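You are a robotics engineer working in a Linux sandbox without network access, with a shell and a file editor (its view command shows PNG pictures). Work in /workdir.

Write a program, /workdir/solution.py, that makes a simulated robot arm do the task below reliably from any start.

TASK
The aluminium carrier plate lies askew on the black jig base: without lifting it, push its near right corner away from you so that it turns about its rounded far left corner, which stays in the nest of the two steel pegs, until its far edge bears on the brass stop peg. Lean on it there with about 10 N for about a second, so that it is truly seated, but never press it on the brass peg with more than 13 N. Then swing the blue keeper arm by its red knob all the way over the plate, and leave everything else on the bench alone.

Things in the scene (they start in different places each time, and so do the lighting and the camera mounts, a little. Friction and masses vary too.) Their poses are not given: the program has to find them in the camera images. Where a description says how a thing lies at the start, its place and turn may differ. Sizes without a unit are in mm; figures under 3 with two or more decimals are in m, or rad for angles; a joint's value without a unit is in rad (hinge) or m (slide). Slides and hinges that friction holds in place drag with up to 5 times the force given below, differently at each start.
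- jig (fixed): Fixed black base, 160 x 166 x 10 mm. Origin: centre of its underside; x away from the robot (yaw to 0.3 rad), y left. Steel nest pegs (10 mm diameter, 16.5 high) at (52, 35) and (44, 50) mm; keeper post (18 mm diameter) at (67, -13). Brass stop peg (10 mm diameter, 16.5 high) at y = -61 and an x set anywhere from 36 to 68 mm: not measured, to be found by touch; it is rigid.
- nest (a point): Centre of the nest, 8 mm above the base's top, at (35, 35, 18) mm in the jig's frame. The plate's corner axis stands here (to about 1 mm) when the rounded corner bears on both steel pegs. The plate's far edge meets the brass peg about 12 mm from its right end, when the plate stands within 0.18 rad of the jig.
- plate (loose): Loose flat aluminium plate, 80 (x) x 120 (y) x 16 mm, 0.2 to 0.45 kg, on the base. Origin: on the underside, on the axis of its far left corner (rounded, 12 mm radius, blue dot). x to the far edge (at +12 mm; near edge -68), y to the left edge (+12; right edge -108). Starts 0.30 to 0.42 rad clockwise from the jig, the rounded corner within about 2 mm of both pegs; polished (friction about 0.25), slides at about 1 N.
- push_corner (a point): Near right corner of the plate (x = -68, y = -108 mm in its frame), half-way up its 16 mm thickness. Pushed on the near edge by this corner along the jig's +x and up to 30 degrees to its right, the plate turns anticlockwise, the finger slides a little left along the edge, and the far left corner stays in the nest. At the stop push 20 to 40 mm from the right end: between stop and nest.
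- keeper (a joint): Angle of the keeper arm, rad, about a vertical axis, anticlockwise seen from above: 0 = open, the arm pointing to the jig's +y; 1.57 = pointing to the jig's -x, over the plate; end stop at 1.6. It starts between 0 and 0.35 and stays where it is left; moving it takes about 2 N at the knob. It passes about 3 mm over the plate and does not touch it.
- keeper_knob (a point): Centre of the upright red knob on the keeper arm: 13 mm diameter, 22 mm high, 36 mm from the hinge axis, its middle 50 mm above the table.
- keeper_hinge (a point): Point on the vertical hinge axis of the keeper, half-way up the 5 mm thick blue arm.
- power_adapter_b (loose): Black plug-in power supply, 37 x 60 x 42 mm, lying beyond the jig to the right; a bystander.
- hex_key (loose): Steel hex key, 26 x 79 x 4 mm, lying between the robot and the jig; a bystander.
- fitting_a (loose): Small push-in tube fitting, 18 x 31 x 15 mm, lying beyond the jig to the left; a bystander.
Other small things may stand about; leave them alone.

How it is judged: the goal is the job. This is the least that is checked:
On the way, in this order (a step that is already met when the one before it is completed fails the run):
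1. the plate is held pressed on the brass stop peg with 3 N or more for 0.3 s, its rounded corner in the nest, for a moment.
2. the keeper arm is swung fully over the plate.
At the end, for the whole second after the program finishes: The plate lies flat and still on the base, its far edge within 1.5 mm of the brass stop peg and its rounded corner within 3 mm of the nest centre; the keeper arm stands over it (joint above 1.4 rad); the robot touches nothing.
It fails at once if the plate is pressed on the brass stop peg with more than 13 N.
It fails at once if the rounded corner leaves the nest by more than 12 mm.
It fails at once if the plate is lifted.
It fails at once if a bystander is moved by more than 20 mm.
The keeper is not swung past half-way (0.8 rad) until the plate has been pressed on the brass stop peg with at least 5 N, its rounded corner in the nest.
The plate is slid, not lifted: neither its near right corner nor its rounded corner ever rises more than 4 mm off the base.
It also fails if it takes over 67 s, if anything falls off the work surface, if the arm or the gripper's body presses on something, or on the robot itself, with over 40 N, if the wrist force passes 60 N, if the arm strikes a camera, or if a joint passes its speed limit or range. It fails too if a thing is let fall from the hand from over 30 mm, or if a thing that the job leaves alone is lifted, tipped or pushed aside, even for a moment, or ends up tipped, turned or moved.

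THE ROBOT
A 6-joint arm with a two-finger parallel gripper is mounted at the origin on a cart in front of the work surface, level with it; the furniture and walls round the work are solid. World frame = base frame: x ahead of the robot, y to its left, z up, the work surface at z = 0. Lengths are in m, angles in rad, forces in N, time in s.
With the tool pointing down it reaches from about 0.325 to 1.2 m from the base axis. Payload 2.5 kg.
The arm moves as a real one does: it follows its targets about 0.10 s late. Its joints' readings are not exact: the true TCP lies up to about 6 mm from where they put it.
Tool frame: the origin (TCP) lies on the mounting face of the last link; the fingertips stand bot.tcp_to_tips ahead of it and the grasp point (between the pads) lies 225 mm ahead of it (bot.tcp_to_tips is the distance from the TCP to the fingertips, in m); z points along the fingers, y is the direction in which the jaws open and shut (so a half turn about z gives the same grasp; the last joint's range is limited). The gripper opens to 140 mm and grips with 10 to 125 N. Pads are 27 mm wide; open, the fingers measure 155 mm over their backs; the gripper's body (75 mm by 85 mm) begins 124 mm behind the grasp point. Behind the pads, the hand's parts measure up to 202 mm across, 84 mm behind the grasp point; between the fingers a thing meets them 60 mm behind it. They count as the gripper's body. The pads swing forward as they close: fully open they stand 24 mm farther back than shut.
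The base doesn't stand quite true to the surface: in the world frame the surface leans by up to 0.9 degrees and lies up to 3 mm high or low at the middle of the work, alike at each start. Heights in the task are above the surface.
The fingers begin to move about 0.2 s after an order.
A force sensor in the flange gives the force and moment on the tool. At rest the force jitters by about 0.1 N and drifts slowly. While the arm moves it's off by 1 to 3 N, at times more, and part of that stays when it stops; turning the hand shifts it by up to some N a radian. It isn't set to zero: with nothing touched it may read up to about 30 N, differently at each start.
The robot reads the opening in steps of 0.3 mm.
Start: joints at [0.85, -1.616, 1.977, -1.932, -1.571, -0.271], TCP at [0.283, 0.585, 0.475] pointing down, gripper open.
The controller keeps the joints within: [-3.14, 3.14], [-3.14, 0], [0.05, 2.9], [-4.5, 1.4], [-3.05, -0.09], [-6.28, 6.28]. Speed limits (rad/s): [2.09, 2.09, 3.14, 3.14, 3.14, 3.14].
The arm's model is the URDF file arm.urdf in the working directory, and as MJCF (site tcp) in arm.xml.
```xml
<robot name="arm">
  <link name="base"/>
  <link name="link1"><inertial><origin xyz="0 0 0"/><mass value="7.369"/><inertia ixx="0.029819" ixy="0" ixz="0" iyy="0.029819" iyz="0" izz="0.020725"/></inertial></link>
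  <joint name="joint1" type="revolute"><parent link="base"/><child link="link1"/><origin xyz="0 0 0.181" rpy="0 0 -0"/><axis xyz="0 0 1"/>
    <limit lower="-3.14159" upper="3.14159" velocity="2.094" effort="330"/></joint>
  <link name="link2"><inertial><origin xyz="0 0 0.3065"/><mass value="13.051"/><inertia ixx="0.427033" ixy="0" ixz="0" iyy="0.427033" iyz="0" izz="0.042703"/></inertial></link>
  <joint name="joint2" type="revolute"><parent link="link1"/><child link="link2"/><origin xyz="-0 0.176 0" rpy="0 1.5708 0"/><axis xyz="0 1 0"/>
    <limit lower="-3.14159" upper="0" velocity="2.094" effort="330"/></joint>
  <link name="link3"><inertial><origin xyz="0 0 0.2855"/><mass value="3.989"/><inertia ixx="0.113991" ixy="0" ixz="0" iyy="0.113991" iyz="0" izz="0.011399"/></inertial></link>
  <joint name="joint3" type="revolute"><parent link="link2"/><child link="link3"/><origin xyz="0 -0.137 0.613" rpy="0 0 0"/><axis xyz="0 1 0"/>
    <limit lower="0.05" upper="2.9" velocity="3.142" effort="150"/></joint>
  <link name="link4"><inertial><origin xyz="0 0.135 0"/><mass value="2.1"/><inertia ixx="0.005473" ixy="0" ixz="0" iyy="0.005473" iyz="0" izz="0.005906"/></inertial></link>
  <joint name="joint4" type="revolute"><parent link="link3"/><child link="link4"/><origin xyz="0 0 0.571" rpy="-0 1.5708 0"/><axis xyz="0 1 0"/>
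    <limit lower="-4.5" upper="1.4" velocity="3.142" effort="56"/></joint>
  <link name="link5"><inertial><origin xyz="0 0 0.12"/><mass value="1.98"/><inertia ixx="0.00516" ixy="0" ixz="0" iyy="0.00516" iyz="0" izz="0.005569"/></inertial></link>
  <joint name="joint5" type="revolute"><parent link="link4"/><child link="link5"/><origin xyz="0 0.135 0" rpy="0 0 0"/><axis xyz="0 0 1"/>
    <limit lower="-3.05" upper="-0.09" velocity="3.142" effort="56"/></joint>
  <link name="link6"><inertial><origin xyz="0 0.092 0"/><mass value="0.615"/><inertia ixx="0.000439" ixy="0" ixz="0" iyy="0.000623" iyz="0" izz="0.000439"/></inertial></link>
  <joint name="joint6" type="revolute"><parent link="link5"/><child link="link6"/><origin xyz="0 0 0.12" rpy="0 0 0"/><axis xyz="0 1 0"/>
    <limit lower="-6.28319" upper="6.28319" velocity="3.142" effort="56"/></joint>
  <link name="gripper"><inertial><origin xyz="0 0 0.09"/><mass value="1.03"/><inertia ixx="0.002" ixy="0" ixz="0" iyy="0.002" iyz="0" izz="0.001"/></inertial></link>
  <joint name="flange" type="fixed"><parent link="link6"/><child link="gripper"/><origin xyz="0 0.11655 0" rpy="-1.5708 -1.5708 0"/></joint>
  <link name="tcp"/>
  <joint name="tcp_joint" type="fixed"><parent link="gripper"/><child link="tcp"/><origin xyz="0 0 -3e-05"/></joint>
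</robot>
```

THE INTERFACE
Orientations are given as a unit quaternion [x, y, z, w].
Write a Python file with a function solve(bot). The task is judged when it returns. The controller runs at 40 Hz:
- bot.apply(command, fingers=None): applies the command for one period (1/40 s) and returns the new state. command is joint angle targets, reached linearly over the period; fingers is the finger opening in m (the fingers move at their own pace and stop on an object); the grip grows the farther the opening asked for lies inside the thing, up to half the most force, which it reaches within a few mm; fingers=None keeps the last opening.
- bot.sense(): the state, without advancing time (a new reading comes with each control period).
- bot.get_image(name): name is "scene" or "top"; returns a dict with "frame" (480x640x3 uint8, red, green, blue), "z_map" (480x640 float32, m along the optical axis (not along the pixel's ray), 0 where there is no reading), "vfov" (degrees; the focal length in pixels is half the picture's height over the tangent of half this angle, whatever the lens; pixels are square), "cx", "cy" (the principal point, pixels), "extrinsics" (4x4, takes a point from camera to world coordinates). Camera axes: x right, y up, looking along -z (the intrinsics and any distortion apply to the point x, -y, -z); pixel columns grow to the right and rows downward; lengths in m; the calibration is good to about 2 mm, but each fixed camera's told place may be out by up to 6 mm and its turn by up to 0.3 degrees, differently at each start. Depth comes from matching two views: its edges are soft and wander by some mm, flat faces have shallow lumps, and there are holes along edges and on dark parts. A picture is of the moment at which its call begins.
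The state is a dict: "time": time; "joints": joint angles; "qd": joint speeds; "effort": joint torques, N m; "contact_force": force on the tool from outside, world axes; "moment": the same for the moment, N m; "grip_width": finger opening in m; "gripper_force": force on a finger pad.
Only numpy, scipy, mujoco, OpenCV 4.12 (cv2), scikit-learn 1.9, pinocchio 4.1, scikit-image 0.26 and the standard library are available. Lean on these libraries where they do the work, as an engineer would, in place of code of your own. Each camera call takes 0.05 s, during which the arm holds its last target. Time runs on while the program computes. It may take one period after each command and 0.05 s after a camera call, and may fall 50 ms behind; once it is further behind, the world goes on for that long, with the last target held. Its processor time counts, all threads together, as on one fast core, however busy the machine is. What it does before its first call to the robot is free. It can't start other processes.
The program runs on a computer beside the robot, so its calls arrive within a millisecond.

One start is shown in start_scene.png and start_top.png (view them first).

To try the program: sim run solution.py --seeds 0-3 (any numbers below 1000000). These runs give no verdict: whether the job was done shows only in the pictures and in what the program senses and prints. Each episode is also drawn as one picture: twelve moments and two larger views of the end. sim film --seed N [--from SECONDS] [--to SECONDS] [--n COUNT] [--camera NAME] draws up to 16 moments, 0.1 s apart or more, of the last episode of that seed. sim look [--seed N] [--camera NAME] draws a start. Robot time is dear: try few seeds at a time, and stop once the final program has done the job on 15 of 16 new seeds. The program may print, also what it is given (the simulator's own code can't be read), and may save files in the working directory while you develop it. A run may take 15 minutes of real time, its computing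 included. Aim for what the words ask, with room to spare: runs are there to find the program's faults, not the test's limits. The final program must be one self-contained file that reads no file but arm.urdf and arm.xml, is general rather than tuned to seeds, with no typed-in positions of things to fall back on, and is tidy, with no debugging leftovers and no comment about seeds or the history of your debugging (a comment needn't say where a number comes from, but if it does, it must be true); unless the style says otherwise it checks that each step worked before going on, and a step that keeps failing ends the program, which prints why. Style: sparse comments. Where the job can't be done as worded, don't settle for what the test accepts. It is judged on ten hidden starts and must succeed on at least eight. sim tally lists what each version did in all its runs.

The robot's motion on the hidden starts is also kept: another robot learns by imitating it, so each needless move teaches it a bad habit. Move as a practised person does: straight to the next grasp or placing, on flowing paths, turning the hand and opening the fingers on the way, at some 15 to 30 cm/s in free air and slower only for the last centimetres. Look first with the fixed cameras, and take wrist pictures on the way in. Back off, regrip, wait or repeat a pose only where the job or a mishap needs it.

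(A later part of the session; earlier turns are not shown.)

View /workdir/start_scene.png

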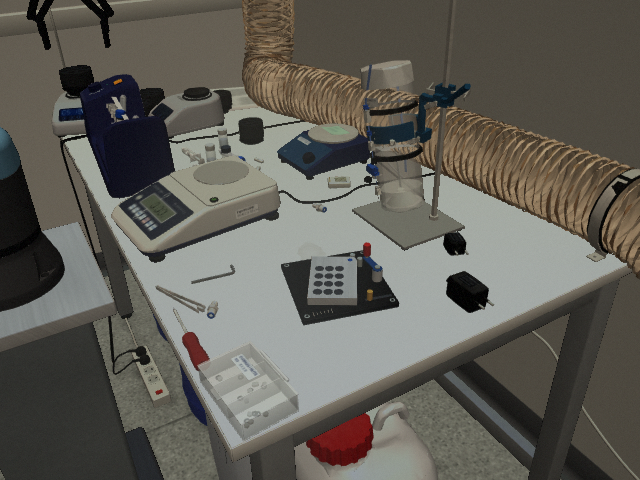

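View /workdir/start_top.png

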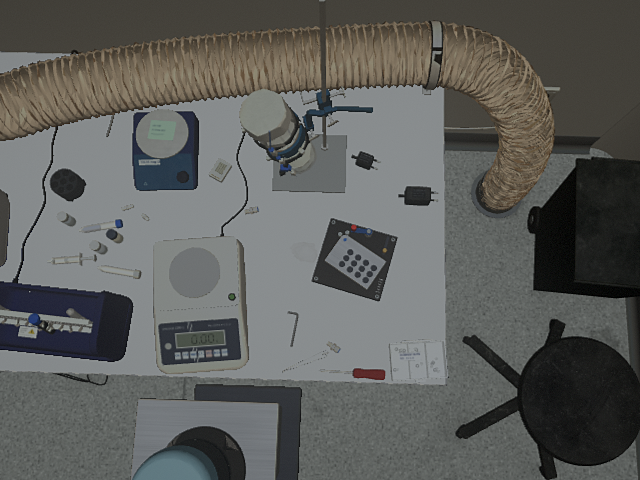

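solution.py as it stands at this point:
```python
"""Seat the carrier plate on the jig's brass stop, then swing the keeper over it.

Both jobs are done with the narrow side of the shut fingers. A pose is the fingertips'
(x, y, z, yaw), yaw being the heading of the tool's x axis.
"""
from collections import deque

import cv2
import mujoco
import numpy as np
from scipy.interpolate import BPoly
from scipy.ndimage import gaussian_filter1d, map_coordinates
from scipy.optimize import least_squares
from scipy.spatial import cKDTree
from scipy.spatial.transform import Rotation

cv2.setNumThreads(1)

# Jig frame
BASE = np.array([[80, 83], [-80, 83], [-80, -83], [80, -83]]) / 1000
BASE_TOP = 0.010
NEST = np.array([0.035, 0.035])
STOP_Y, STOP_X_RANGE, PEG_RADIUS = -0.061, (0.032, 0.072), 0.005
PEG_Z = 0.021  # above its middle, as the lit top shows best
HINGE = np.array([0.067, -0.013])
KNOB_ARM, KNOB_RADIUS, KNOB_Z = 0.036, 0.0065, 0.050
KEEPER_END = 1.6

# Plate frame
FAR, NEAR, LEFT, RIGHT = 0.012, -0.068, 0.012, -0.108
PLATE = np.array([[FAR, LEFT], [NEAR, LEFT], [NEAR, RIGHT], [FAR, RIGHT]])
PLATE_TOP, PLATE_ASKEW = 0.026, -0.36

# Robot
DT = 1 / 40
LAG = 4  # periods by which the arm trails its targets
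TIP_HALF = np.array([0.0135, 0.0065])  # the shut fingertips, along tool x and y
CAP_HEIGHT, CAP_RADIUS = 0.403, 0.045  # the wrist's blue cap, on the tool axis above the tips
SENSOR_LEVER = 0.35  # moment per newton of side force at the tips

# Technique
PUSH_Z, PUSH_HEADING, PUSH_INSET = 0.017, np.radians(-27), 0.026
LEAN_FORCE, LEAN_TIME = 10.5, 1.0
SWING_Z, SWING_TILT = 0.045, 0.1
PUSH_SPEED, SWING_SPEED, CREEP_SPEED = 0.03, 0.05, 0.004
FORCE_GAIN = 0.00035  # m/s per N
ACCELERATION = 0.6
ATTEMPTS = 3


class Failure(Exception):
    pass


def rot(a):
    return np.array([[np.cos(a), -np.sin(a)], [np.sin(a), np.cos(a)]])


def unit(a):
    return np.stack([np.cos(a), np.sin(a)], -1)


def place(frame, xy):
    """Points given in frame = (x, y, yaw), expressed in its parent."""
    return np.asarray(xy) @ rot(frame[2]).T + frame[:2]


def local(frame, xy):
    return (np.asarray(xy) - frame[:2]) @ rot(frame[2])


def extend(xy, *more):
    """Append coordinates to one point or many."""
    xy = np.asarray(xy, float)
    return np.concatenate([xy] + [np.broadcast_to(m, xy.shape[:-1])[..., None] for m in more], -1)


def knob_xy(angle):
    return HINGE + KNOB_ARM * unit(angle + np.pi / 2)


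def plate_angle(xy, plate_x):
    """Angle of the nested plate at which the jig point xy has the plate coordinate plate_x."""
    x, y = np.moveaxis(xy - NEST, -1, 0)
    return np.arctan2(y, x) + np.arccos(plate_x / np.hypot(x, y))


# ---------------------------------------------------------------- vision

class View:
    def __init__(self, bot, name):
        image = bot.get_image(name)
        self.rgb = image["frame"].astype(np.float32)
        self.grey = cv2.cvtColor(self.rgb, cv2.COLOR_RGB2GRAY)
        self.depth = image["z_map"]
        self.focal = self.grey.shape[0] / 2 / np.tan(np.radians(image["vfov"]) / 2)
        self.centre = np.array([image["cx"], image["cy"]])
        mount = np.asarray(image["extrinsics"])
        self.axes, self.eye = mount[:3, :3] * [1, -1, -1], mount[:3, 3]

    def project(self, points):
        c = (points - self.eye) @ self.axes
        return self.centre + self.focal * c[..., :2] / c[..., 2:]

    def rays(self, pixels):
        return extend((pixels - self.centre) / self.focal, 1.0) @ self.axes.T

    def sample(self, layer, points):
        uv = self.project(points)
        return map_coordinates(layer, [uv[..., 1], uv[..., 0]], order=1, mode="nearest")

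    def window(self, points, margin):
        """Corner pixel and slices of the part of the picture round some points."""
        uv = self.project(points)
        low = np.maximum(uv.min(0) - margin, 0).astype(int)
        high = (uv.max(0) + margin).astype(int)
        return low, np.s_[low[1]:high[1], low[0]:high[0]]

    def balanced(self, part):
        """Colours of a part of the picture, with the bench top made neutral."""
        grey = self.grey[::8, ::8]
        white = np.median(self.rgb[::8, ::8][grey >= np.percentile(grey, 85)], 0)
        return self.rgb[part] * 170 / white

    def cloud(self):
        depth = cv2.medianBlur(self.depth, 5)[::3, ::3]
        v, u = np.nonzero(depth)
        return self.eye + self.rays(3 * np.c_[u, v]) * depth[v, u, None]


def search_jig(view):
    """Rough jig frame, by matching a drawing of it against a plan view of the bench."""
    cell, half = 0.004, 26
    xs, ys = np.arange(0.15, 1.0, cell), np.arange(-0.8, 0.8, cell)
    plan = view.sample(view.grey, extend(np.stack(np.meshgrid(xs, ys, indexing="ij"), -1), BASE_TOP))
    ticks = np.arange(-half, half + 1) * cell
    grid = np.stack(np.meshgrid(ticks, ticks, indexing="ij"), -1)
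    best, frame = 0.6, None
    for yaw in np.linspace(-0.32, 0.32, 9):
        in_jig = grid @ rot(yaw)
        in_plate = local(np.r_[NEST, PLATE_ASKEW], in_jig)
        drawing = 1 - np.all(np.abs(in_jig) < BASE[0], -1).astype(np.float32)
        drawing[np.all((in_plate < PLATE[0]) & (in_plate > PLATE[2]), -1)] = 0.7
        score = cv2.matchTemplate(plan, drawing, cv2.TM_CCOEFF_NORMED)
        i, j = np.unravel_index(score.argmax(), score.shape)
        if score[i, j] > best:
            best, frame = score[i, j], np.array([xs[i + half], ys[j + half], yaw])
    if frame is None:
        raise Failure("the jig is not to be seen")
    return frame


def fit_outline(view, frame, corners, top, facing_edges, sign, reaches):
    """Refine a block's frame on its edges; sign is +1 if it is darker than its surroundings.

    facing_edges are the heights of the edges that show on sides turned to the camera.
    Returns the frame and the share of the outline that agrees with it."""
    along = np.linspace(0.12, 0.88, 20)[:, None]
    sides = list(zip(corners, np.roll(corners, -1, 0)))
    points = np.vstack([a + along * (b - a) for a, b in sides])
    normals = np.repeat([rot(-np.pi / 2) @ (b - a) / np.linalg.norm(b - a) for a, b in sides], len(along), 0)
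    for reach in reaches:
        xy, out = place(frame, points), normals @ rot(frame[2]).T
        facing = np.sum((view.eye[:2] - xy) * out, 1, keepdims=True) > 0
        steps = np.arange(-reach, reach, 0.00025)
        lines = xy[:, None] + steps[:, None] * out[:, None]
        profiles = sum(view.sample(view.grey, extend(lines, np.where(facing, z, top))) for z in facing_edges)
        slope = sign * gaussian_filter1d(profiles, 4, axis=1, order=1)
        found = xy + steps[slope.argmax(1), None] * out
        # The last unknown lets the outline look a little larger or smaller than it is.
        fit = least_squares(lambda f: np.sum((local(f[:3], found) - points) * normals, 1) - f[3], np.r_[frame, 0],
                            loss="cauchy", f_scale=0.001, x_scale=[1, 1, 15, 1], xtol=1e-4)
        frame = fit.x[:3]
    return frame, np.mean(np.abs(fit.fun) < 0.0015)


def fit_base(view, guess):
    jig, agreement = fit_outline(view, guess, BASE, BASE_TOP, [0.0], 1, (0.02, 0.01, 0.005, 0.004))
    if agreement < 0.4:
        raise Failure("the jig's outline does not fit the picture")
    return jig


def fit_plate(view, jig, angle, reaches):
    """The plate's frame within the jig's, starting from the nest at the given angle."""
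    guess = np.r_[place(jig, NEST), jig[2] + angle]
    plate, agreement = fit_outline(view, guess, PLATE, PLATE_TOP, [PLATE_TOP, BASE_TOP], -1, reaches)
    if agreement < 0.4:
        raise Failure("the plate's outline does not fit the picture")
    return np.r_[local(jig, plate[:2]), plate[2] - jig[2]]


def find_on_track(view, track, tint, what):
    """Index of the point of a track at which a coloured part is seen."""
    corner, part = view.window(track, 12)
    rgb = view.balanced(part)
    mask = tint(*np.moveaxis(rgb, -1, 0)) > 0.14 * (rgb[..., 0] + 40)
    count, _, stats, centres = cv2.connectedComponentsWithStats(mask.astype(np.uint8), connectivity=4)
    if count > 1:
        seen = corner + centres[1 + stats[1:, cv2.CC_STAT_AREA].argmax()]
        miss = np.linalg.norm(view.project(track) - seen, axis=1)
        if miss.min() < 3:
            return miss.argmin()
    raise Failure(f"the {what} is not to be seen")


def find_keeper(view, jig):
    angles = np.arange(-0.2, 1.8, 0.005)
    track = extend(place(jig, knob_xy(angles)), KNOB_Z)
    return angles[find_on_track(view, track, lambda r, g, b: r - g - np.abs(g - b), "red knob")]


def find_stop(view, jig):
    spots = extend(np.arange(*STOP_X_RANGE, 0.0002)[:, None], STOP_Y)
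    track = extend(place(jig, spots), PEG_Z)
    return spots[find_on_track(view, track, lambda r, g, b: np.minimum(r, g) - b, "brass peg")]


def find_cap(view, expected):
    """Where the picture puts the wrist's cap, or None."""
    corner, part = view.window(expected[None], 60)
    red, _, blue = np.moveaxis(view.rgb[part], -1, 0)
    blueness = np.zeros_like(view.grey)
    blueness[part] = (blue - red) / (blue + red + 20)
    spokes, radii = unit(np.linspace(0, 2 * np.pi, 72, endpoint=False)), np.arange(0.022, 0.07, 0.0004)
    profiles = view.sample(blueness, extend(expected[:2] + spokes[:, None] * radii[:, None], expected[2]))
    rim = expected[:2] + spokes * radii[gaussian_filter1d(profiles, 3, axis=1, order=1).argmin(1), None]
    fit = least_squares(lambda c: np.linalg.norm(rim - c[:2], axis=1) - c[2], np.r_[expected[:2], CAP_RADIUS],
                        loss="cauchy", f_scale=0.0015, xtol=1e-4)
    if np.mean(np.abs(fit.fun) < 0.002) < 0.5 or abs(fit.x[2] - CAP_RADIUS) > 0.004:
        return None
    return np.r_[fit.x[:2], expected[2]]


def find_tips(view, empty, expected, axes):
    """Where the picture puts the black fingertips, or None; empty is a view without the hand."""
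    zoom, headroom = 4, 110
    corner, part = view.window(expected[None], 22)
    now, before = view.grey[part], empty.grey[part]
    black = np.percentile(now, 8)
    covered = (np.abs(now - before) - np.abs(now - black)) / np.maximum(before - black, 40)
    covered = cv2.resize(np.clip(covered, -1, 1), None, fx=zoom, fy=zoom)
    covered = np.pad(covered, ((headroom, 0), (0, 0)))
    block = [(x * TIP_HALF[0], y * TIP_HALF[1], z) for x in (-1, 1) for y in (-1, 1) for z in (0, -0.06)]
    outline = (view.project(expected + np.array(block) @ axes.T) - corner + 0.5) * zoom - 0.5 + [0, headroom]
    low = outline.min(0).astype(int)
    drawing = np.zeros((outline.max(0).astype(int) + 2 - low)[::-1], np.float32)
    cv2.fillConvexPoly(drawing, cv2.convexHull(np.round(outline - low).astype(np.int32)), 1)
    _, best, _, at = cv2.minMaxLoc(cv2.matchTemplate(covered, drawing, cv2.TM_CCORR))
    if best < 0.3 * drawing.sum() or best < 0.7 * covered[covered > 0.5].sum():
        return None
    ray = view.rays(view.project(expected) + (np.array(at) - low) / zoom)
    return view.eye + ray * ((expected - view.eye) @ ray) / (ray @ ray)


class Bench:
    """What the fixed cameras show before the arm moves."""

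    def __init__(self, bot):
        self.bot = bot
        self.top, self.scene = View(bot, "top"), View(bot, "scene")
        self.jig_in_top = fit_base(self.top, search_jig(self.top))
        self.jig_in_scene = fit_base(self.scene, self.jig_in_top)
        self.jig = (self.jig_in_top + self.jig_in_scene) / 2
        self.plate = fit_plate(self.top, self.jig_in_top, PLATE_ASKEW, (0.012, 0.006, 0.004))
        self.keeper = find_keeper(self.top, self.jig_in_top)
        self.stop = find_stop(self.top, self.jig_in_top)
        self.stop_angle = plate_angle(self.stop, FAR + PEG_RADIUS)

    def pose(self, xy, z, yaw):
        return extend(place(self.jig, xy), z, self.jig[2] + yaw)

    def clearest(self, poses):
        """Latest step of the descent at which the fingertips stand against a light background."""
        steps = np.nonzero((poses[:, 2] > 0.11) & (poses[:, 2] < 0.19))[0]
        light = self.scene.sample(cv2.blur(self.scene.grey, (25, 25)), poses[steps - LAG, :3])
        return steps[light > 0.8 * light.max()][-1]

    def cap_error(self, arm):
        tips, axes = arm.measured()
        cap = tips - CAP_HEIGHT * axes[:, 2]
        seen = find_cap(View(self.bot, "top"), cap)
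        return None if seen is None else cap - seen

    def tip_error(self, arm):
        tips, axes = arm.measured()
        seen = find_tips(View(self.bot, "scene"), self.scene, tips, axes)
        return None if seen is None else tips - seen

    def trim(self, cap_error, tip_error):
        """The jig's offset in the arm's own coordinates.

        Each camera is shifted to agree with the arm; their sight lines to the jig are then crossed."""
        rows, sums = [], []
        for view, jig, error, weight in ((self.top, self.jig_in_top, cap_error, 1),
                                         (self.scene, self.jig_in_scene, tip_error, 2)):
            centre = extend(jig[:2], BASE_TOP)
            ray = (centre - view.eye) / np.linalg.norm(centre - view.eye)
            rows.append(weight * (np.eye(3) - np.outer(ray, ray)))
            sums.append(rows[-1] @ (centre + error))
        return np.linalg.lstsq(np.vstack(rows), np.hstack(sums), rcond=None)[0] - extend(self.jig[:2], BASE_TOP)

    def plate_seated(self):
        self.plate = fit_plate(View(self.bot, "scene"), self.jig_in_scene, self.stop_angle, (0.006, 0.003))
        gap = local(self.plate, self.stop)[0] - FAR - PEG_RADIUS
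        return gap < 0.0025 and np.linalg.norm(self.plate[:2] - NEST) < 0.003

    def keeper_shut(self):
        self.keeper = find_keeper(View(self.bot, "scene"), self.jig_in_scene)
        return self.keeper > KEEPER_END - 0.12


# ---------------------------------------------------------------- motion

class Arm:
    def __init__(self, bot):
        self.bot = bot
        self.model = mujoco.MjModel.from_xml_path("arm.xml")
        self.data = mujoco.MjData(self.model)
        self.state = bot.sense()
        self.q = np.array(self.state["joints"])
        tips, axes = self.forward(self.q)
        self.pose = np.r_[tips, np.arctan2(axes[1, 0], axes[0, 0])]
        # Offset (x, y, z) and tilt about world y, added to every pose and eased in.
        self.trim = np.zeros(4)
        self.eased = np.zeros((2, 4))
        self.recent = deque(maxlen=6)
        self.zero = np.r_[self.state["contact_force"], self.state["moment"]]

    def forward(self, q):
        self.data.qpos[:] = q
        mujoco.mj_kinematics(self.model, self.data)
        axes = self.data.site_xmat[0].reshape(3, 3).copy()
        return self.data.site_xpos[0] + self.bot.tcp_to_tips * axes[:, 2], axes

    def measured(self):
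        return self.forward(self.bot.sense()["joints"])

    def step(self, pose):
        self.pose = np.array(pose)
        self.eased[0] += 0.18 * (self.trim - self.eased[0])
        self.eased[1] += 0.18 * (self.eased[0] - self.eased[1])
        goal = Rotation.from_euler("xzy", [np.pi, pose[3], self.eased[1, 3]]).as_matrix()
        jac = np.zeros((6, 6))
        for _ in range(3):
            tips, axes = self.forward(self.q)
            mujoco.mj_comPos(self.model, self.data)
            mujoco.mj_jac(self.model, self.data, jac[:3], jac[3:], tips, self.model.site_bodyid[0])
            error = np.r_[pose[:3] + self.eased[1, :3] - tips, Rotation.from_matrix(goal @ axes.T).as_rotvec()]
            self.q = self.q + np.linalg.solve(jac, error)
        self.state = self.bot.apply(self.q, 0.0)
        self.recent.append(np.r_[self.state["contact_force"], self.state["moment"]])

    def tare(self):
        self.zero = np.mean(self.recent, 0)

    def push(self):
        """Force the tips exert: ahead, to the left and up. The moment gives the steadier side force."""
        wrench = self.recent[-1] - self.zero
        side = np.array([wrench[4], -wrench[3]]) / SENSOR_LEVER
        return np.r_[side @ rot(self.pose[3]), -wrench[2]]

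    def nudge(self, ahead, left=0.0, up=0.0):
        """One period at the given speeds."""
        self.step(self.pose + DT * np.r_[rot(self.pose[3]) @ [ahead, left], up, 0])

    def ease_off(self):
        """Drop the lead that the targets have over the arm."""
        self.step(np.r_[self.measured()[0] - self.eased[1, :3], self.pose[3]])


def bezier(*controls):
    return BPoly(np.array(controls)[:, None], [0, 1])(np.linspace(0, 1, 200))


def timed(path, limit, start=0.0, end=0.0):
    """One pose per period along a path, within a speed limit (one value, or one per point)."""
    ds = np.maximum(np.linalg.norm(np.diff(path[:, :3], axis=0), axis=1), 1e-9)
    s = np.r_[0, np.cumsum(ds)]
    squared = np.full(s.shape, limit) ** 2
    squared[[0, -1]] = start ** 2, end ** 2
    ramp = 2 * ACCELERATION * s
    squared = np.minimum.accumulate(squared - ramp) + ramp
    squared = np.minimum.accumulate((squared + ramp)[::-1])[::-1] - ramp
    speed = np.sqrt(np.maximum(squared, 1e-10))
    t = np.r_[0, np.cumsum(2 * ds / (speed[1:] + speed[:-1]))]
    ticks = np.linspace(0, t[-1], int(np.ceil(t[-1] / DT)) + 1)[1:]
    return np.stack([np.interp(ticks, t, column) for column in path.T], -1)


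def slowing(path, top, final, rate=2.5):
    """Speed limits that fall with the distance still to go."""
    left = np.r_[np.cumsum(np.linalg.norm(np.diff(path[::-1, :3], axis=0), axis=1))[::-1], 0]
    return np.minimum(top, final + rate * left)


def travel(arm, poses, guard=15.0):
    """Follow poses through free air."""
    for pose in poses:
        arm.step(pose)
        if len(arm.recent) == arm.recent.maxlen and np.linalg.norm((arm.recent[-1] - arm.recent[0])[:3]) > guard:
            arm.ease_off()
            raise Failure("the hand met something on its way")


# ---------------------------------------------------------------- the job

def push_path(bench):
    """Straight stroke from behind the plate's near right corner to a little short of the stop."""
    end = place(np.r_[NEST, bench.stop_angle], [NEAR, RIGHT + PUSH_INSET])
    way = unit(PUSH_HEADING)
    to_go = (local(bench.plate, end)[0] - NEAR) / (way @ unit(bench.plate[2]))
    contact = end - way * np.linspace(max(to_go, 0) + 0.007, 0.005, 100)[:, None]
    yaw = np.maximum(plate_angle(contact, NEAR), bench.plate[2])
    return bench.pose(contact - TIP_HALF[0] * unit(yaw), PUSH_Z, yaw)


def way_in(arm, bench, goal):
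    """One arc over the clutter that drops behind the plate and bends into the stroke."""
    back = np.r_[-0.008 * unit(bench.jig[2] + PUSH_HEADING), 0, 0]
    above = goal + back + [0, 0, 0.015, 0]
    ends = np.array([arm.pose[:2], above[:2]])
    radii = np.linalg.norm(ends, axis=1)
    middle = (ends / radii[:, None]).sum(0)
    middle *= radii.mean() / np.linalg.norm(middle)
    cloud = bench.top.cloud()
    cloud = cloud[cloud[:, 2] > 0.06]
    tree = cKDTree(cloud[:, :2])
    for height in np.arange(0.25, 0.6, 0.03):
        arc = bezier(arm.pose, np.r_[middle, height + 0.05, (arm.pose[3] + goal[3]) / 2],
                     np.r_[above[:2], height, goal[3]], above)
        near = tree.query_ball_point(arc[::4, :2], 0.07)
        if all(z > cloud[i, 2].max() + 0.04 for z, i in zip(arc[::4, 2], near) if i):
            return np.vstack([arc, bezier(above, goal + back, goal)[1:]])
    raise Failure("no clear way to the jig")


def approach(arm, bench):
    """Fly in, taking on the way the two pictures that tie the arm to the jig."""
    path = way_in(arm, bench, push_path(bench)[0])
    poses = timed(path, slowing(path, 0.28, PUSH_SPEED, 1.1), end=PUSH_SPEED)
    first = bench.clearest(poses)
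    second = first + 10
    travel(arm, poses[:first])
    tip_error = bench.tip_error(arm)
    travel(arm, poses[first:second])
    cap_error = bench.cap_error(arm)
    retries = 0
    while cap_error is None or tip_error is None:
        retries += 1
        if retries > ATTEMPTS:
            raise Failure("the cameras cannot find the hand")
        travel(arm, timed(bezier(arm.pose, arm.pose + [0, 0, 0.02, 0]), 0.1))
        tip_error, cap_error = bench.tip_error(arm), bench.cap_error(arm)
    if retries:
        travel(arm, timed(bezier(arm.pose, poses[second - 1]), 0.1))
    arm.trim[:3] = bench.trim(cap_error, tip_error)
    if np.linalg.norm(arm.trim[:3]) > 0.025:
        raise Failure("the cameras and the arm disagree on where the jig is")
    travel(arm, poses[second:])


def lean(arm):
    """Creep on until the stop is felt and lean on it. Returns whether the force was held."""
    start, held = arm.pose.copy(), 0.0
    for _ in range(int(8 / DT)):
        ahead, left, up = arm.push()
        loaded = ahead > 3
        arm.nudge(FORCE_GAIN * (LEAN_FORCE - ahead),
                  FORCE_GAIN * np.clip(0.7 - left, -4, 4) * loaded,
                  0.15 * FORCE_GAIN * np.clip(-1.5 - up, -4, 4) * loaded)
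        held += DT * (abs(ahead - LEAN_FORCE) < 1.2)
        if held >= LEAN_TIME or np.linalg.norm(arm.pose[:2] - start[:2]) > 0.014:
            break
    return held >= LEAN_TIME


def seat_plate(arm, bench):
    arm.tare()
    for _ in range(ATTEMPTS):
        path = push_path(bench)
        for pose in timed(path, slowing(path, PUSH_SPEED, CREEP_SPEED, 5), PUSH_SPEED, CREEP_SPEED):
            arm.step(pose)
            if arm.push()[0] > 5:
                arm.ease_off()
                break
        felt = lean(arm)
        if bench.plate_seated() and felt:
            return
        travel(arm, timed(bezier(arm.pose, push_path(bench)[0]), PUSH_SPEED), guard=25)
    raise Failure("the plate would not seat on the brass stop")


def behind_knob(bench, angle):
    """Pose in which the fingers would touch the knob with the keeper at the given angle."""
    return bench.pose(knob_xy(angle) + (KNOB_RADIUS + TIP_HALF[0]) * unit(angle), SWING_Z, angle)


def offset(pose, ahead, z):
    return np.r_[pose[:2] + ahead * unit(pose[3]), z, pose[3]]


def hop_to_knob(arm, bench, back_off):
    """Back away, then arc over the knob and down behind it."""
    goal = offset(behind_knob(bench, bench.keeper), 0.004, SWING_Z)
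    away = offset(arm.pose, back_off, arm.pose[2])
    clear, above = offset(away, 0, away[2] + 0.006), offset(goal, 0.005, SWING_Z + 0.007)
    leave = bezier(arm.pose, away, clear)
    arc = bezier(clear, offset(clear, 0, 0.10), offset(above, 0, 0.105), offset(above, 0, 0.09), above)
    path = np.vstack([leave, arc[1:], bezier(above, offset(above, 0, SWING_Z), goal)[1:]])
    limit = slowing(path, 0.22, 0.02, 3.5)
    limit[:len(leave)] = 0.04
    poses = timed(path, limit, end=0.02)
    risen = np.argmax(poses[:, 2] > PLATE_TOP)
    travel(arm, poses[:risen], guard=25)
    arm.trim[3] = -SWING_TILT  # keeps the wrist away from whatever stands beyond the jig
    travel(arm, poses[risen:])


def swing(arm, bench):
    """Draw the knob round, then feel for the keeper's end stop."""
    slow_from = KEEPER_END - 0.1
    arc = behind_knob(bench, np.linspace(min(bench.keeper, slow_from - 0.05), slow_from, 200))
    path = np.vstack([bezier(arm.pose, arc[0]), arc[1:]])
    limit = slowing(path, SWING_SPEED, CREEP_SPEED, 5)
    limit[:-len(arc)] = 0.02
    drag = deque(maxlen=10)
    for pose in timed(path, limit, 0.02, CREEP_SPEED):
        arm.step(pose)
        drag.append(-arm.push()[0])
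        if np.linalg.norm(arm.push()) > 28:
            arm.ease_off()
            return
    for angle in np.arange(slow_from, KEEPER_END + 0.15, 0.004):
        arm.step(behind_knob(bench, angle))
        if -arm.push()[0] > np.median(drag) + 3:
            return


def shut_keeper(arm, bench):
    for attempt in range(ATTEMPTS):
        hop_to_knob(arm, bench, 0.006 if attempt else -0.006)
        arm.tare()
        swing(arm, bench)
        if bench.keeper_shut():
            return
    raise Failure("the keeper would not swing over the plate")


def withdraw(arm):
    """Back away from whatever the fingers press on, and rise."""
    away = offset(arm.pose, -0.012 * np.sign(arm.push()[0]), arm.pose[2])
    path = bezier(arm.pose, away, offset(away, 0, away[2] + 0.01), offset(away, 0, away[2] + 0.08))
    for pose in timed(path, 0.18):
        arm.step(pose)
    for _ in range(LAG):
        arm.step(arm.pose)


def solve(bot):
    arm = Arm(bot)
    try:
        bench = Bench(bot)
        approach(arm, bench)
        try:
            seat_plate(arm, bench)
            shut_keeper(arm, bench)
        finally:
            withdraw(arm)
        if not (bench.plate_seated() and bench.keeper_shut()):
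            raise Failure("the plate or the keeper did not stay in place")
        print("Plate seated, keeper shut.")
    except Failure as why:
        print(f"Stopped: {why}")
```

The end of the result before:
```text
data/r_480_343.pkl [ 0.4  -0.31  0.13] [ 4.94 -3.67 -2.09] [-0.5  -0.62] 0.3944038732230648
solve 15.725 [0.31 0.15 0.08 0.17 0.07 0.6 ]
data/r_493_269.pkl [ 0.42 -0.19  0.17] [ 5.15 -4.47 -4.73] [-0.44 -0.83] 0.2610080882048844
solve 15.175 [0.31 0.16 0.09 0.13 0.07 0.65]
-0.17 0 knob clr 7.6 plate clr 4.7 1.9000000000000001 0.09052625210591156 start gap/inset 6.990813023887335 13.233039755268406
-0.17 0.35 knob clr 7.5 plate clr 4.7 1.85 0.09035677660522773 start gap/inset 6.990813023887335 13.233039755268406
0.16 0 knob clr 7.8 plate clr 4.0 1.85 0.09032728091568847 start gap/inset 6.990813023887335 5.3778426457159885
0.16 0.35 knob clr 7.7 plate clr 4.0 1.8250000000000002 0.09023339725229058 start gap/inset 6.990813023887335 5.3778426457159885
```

```bash
cd /workdir; rm data/r_*; python mkdev.py False; sim run dev.py --seeds 3,6,7,8 2>&1 || sim run dev.py --seeds 6-9
```

```text
seed 3: ran (15.87 s)
  peaks (forces smoothed over 0.04 s; joint_speed as a share of its limit): {'wrist_N': 11.07, 'joint_speed': 0.41}
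  printed:
    jig [ 527.5  -332.27    0.05] plate [34.53 34.34 -0.37] keeper 0.15 stop [ 39.4 -61. ] -0.132
    Plate seated, keeper shut.
    {'fit_outline': [1.0, 0.93, 1.0, 0.79, 0.97], 'tip_error': [array([ 2.46, -2.13, -1.23])], 'cap_error': [array([1.56, 0.59, 0.  ])], 'trim': [array([ 2.2 ,  0.29, -2.62])], 'plate_seated': [(True, array([-0.55,  0.18]), 1.42), (True, array([-0.33, -0.62]), 0.99)], 'keeper_shut': [1.59, 1.585]}
    contact err -0.2 inset 28.1 lean [10.18  0.99 -4.  ] max 10.2 F [-10.43  -0.87] slide max [1.69 0.84 1.03] t>9N 1.07
    swing med [-4.09  3.94  0.41] max [7.06 4.56 2.96] end angle 1.548 t 14.475
seed 6: ran (15.56 s, 0.06 s of it while the program computed)
  peaks (forces smoothed over 0.04 s; joint_speed as a share of its limit): {'wrist_N': 11.05, 'joint_speed': 0.41}
  printed:
    jig [ 461.83 -239.7    -0.03] plate [35.09 34.24 -0.31] keeper 0.08 stop [ 55.6 -61. ] 0.037
    Plate seated, keeper shut.
    {'fit_outline': [1.0, 0.84, 1.0, 0.76, 0.96], 'tip_error': [array([ 0.95, -5.45, -8.19])], 'cap_error': [array([ 4.53, -2.5 ,  0.  ])], 'trim': [array([ 0.58, -6.44, -3.5 ])], 'plate_seated': [(True, array([ 0.14, -1.49]), 1.17), (True, array([ 0.29, -1.05]), 1.32)], 'keeper_shut': [1.6, 1.6]}
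    contact err -1.5 inset 29.0 lean [10.17  1.08 -4.15] max 10.3 F [-9.91  0.1 ] slide max [0.82 0.37 1.44] t>9N 1.07
    swing med [-3.02  2.51  1.05] max [6.18 3.42 2.11] end angle 1.584 t 14.1583
seed 7: ran (15.87 s, 0.05 s of it while the program computed)
  peaks (forces smoothed over 0.04 s; joint_speed as a share of its limit): {'wrist_N': 12.86, 'joint_speed': 0.41}
  printed:
    jig [ 508.7  -253.62   -0.17] plate [35.01 34.52 -0.39] keeper 0.08 stop [ 45.4 -61. ] -0.069
    Plate seated, keeper shut.
    {'fit_outline': [0.99, 0.82, 1.0, 0.85, 0.93], 'tip_error': [array([ 1.11, -2.11, -3.12])], 'cap_error': [array([ 6.71, -1.97,  0.  ])], 'trim': [array([ 3.9 ,  0.08, -5.29])], 'plate_seated': [(True, array([-0.51, -1.12]), -0.12), (True, array([-0.19, -1.09]), 0.33)], 'keeper_shut': [1.575, 1.57]}
    contact err -1.8 inset 28.5 lean [10.06  1.   -4.41] max 10.1 F [-9.56 -0.2 ] slide max [0.8  0.43 0.77] t>9N 1.07
    swing med [-6.33  3.71  4.2 ] max [9.44 4.85 5.42] end angle 1.636 t 14.475
seed 8: ran (16.72 s)
  peaks (forces smoothed over 0.04 s; joint_speed as a share of its limit): {'wrist_N': 10.58, 'joint_speed': 0.41}
  printed:
    jig [ 520.68 -262.01    0.17] plate [34.68 33.71 -0.39] keeper 0.07 stop [ 63.8 -61. ] 0.121
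    Plate seated, keeper shut.
    {'fit_outline': [0.96, 0.9, 1.0, 0.8, 0.95], 'tip_error': [array([-3.46,  0.42, -2.1 ])], 'cap_error': [array([2.48, 0.38, 0.  ])], 'trim': [array([ 0.28,  2.02, -4.3 ])], 'plate_seated': [(True, array([-0.34, -0.52]), 0.71), (True, array([-0.4 , -0.49]), 0.99)], 'keeper_shut': [1.6, 1.6]}
    contact err 0.4 inset 29.2 lean [10.32  0.92 -3.2 ] max 10.4 F [-10.68  -2.7 ] slide max [0.74 0.42 0.94] t>9N 1.07
    swing med [-3.17  3.11  0.33] max [6.94 4.08 2.92] end angle 1.568 t 15.325
seed 3 drawn, picture: /workdir/pics/film_16_3.png
seed 6 drawn, picture: /workdir/pics/film_16_6.png
seed 7 drawn, picture: /workdir/pics/film_16_7.png
seed 8 drawn, picture: /workdir/pics/film_16_8.png
4 run
```

```bash
cd /workdir; cat > t7.py <<'E'
import pickle,glob,numpy as np,cv2
out=[]
for fn in sorted(glob.glob('data/r_*'))[:4]:
    LOG,P,G=pickle.load(open(fn,'rb'));t=np.array([l[1] for l in LOG]);p=np.array([l[3] for l in LOG]);f=np.array([l[5] for l in LOG])
    v=np.r_[0,np.linalg.norm(np.diff(p,axis=0),axis=1)/np.diff(t)]
    im=np.full((300,1700,3),255,'u1')
    for y in (50,150,250):cv2.line(im,(0,y),(1700,y),(200,200,200))
    for x in range(17):cv2.line(im,(x*100,0),(x*100,300),(230,230,230))
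    for y,c in((250-v*700,(0,0,0)),(150-f[:,0]*10,(0,0,255)),(150-f[:,1]*10,(0,160,0)),(150-f[:,2]*10,(255,0,0))):
        cv2.polylines(im,[np.c_[t*100,y].astype(np.int32)],False,c)
    for n,q,_ in P: cv2.circle(im,(int(q['time']*100),290),3,(0,0,0),-1)
    out.append(im)
cv2.imwrite('a.png',np.vstack(out))
E
python t7.py
```

View /workdir/a.png

View /workdir/pics/film_16_8.png

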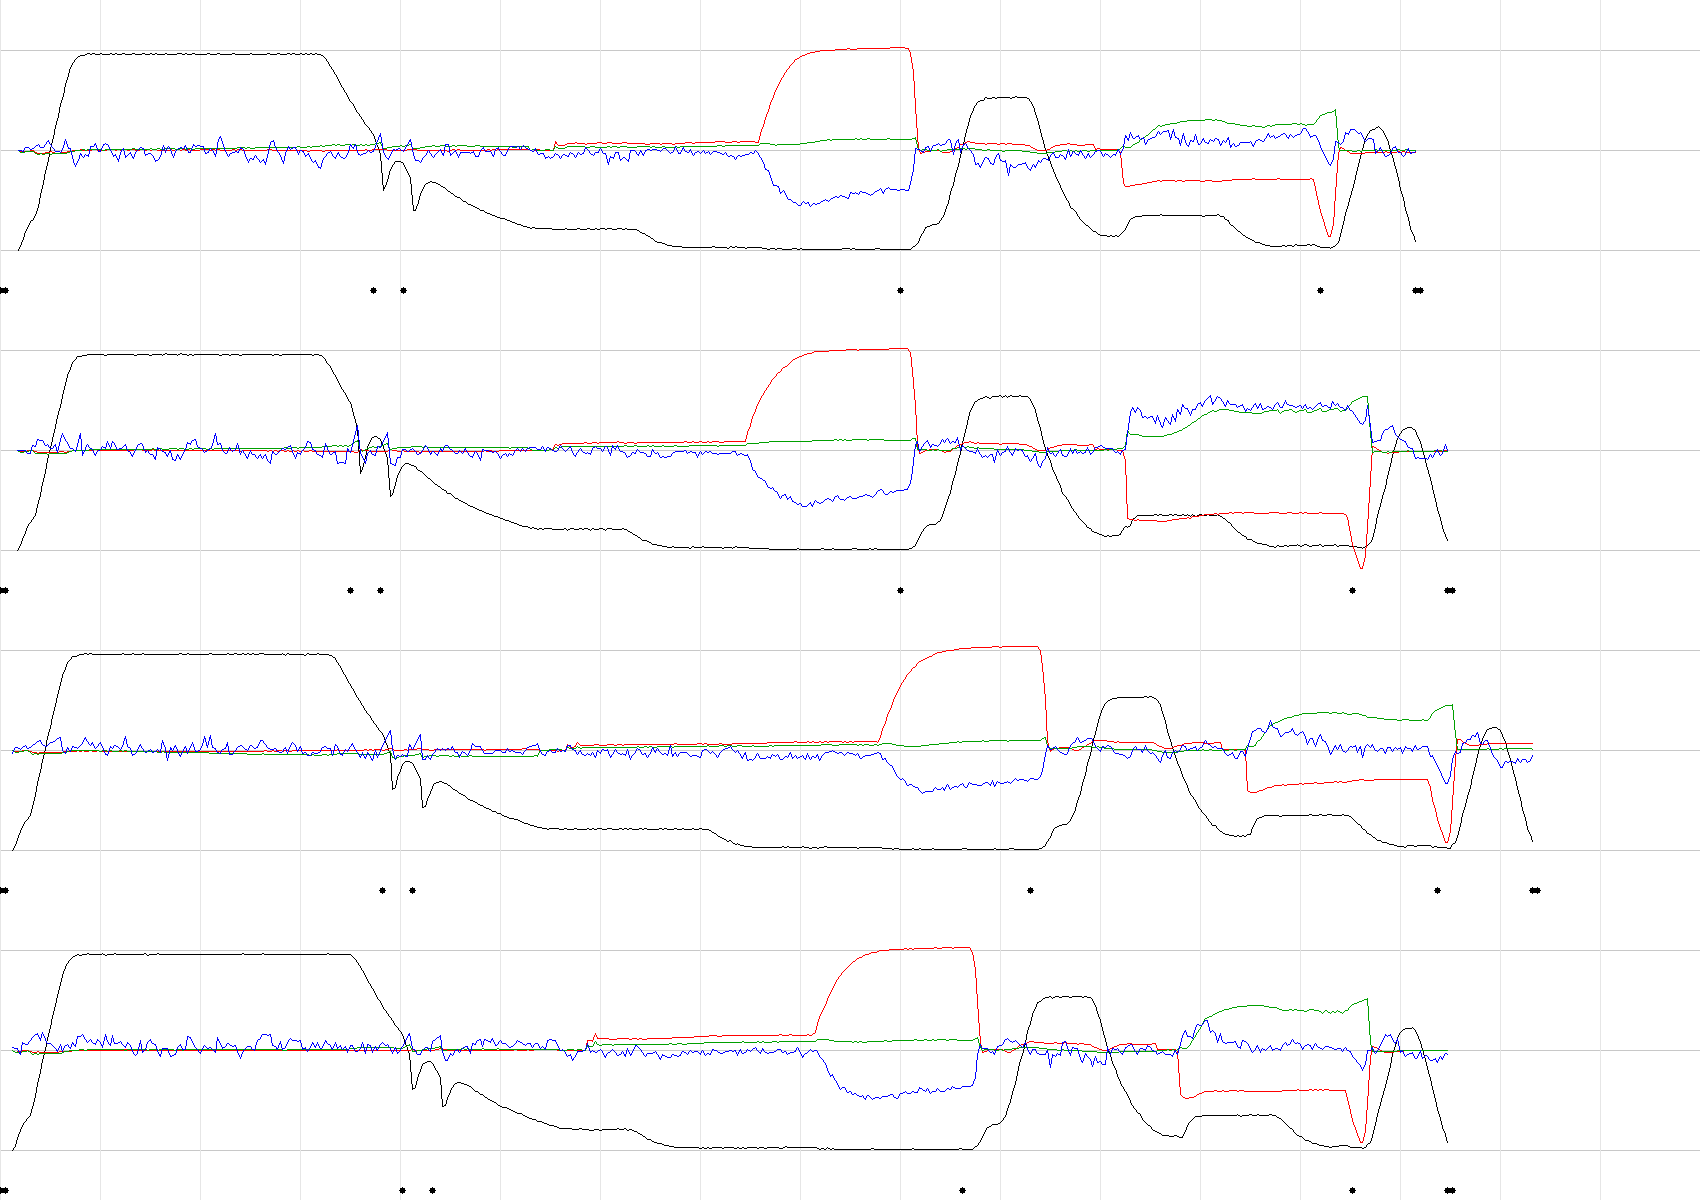

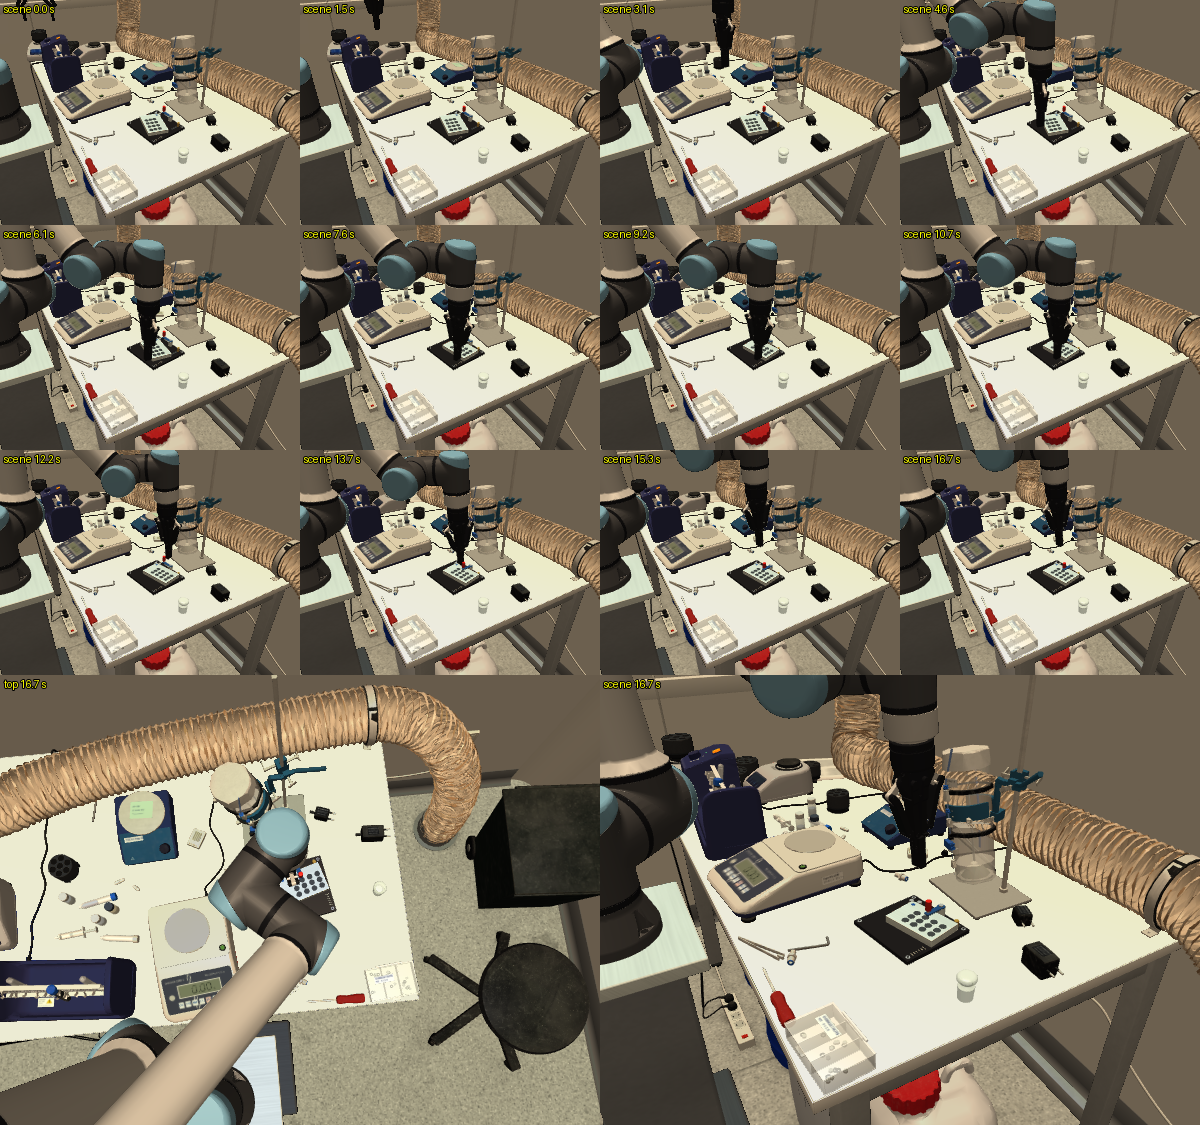

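```bash
cd /workdir; python - <<'E'
s=open('solution.py').read()
def R(a,b):
    global s
    assert s.count(a)==1,a
    s=s.replace(a,b)
R("bench.keeper), 0.004, SWING_Z)","bench.keeper), 0.005, SWING_Z)")
R("        if bench.plate_seated() and felt:\n            return\n","        if bench.plate_seated() and felt:\n            print(f\"Plate seated with {arm.push()[0]:.1f} N.\")\n            return\n")
R('print("Plate seated, keeper shut.")','print(f"Keeper shut at {bench.keeper:.2f} rad.")')
R('"""What the fixed cameras show before the arm moves."""','"""The jig and its parts as the fixed cameras show them; the parts are kept in the jig\'s frame."""')
R('''def travel(arm, poses, guard=15.0):
    """Follow poses through free air."""''','''def travel(arm, poses, guard=15.0):
    """Follow poses through free air, stopping if the force jumps by more than guard."""''')
open('solution.py','w').write(s)
E
awk 'length>120' solution.py; python -m pyflakes solution.py 2>/dev/null; sim run solution.py --seeds 100-107 | grep -v drawn
```

```text
seed 100: ran (16.22 s)
  peaks (forces smoothed over 0.04 s; joint_speed as a share of its limit): {'wrist_N': 11.34, 'joint_speed': 0.41}
  printed:
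    Plate seated with 10.2 N.
    Keeper shut at 1.59 rad.
seed 101: ran (16.02 s)
  peaks (forces smoothed over 0.04 s; joint_speed as a share of its limit): {'wrist_N': 11.03, 'joint_speed': 0.41}
  printed:
    Plate seated with 10.2 N.
    Keeper shut at 1.59 rad.
seed 102: ran (16.32 s)
  peaks (forces smoothed over 0.04 s; joint_speed as a share of its limit): {'wrist_N': 11.17, 'joint_speed': 0.41}
  printed:
    Plate seated with 10.2 N.
    Keeper shut at 1.60 rad.
seed 103: ran (16.07 s)
  peaks (forces smoothed over 0.04 s; joint_speed as a share of its limit): {'wrist_N': 11.6, 'joint_speed': 0.41}
  printed:
    Plate seated with 10.3 N.
    Keeper shut at 1.59 rad.
seed 104: ran (17.12 s)
  peaks (forces smoothed over 0.04 s; joint_speed as a share of its limit): {'wrist_N': 10.86, 'joint_speed': 0.41}
  printed:
    Plate seated with 10.4 N.
    Keeper shut at 1.59 rad.
seed 105: ran (15.75 s)
  peaks (forces smoothed over 0.04 s; joint_speed as a share of its limit): {'wrist_N': 11.3, 'joint_speed': 0.41}
  printed:
    Plate seated with 10.2 N.
    Keeper shut at 1.58 rad.
seed 106: ran (16.9 s)
  peaks (forces smoothed over 0.04 s; joint_speed as a share of its limit): {'wrist_N': 10.7, 'joint_speed': 0.41}
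  printed:
    Plate seated with 10.4 N.
    Keeper shut at 1.59 rad.
seed 107: ran (16.5 s, 0.05 s of it while the program computed)
  peaks (forces smoothed over 0.04 s; joint_speed as a share of its limit): {'wrist_N': 12.38, 'joint_speed': 0.41}
  printed:
    Plate seated with 10.3 N.
    Keeper shut at 1.60 rad.
8 run
```

```bash
cd /workdir; sim run solution.py --seeds 108-115 | grep -v drawn; sim tally; python - <<'E'
import cv2,glob,numpy as np
ims=[]
for s in range(100,116):
    im=cv2.imread(glob.glob('pics/film_*_%d.png'%s)[-1]); ims.append(cv2.resize(im[825:1025,770:1070],(480,320),interpolation=cv2.INTER_CUBIC))
cv2.imwrite('a.png',np.vstack([np.hstack(ims[i:i+4]) for i in range(0,16,4)]))
E
```

View /workdir/a.png

```text
seed 108: ran (16.57 s)
  peaks (forces smoothed over 0.04 s; joint_speed as a share of its limit): {'wrist_N': 14.85, 'joint_speed': 0.41}
  printed:
    Plate seated with 10.3 N.
    Keeper shut at 1.59 rad.
seed 109: ran (16.0 s)
  peaks (forces smoothed over 0.04 s; joint_speed as a share of its limit): {'wrist_N': 11.24, 'joint_speed': 0.41}
  printed:
    Plate seated with 10.3 N.
    Keeper shut at 1.59 rad.
seed 110: ran (16.17 s)
  peaks (forces smoothed over 0.04 s; joint_speed as a share of its limit): {'wrist_N': 11.16, 'joint_speed': 0.41}
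  printed:
    Plate seated with 10.2 N.
    Keeper shut at 1.59 rad.
seed 111: ran (17.1 s)
  peaks (forces smoothed over 0.04 s; joint_speed as a share of its limit): {'wrist_N': 12.22, 'joint_speed': 0.41}
  printed:
    Plate seated with 10.4 N.
    Keeper shut at 1.59 rad.
seed 112: ran (15.67 s)
  peaks (forces smoothed over 0.04 s; joint_speed as a share of its limit): {'wrist_N': 10.95, 'joint_speed': 0.41}
  printed:
    Plate seated with 10.0 N.
    Keeper shut at 1.61 rad.
seed 113: ran (16.57 s)
  peaks (forces smoothed over 0.04 s; joint_speed as a share of its limit): {'wrist_N': 12.04, 'joint_speed': 0.41}
  printed:
    Plate seated with 10.4 N.
    Keeper shut at 1.60 rad.
seed 114: ran (16.67 s)
  peaks (forces smoothed over 0.04 s; joint_speed as a share of its limit): {'wrist_N': 13.43, 'joint_speed': 0.42}
  printed:
    Plate seated with 10.4 N.
    Keeper shut at 1.61 rad.
seed 115: ran (15.55 s)
  peaks (forces smoothed over 0.04 s; joint_speed as a share of its limit): {'wrist_N': 13.71, 'joint_speed': 0.42}
  printed:
    Plate seated with 10.3 N.
    Keeper shut at 1.59 rad.
8 run
version 1, grab.py: 6 runs, on seeds 0-5; peak wrist force 0 N, highest fall 0 mm, largest shift of a thing to be left alone 0 mm
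version 2, exp1.py: 1 runs, on seeds 1; peak wrist force 51 N, highest fall 0 mm, largest shift of a thing to be left alone 0 mm
version 3, dev.py: 1 runs, on seeds 1; peak wrist force 11 N, highest fall 0 mm, largest shift of a thing to be left alone 0 mm
version 4, dev.py: 4 runs, on seeds 2-5; peak wrist force 65 N, highest fall 0 mm, largest shift of a thing to be left alone 0 mm
version 5, dev.py: 4 runs, on seeds 3,6-8; peak wrist force 13 N, highest fall 0 mm, largest shift of a thing to be left alone 0 mm
version 6, solution.py as it stands: 16 runs, on seeds 100-115; peak wrist force 15 N, highest fall 0 mm, largest shift of a thing to be left alone 0 mm
```

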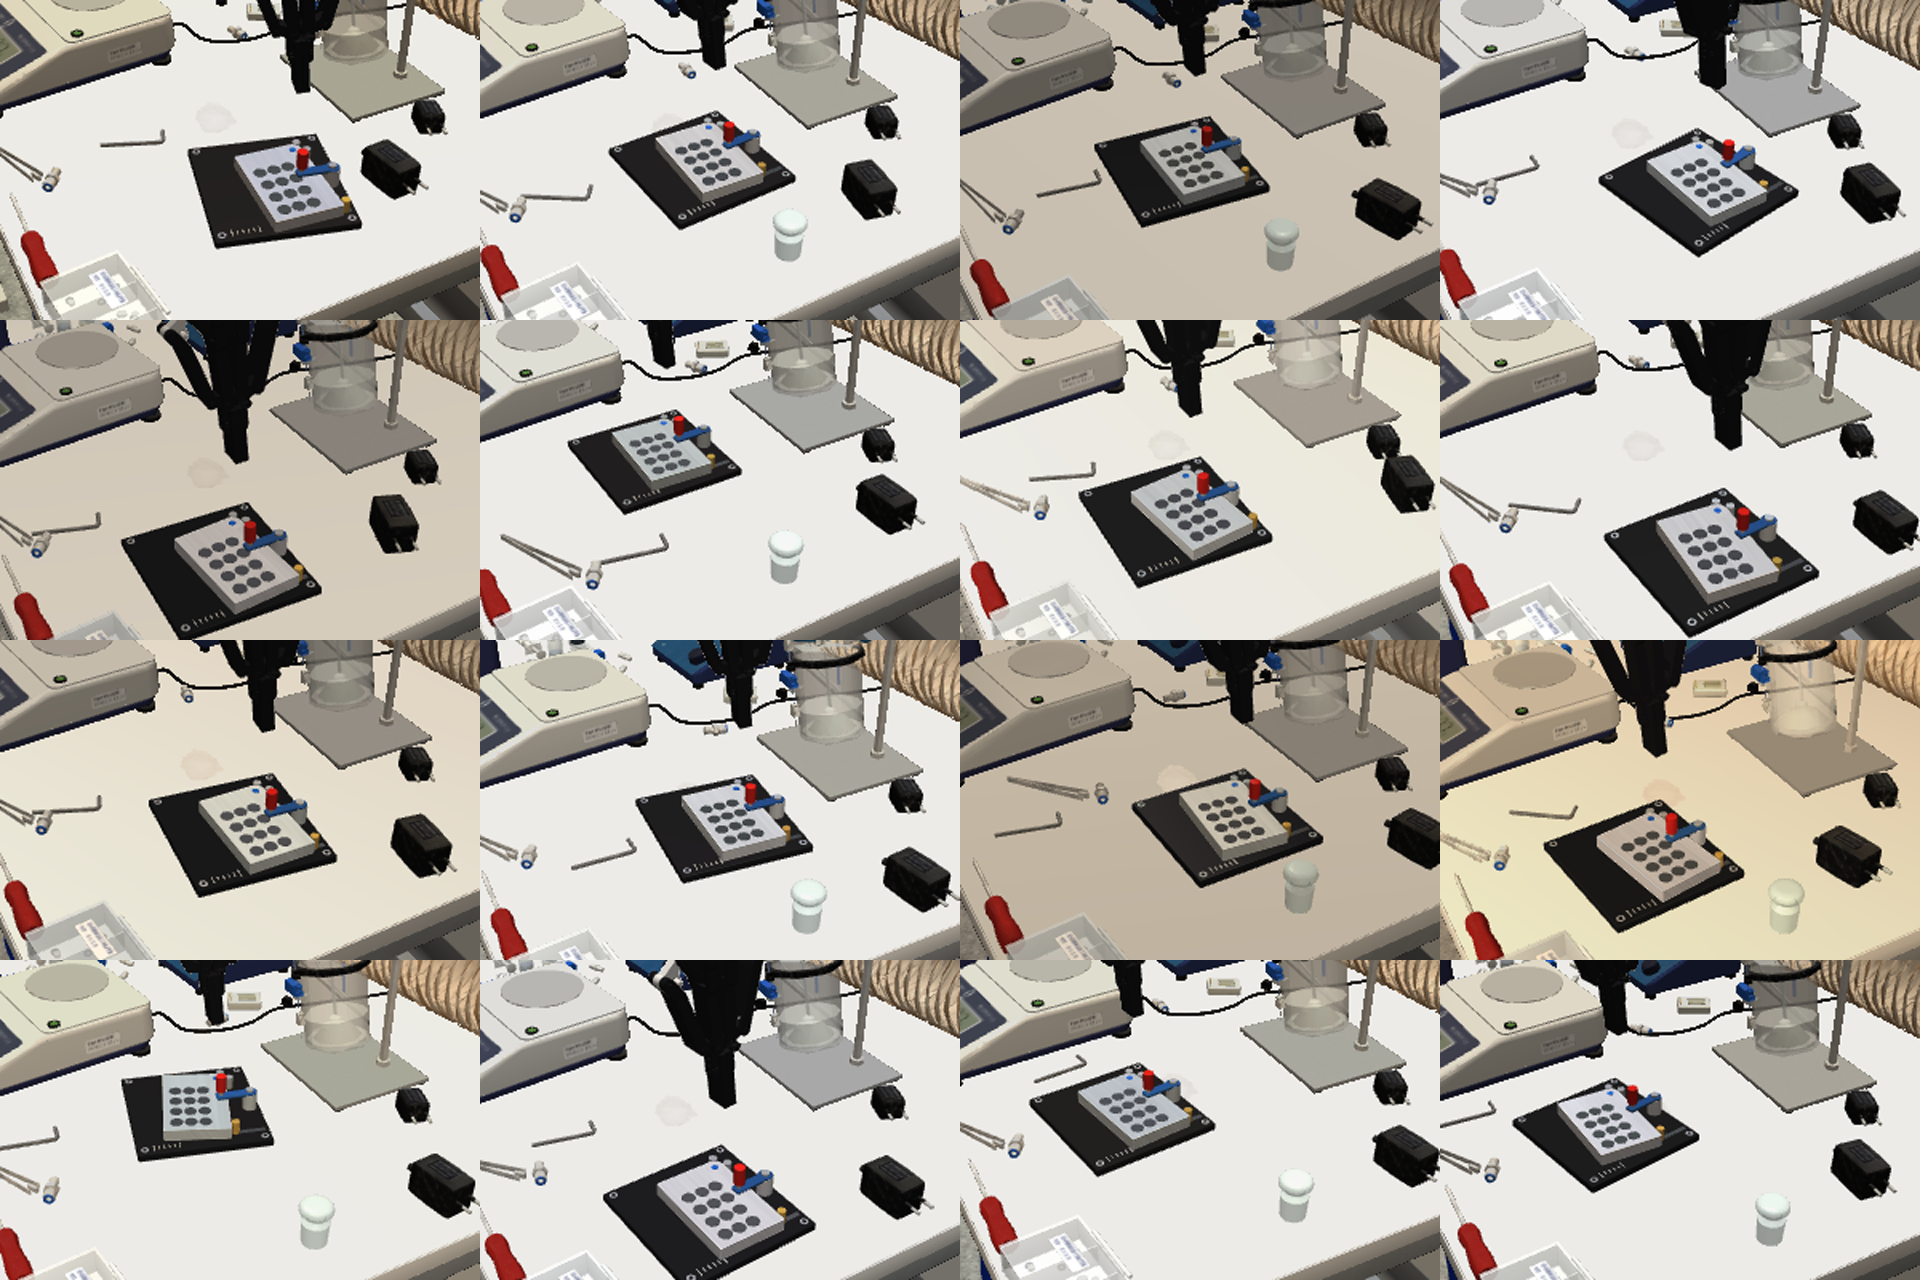

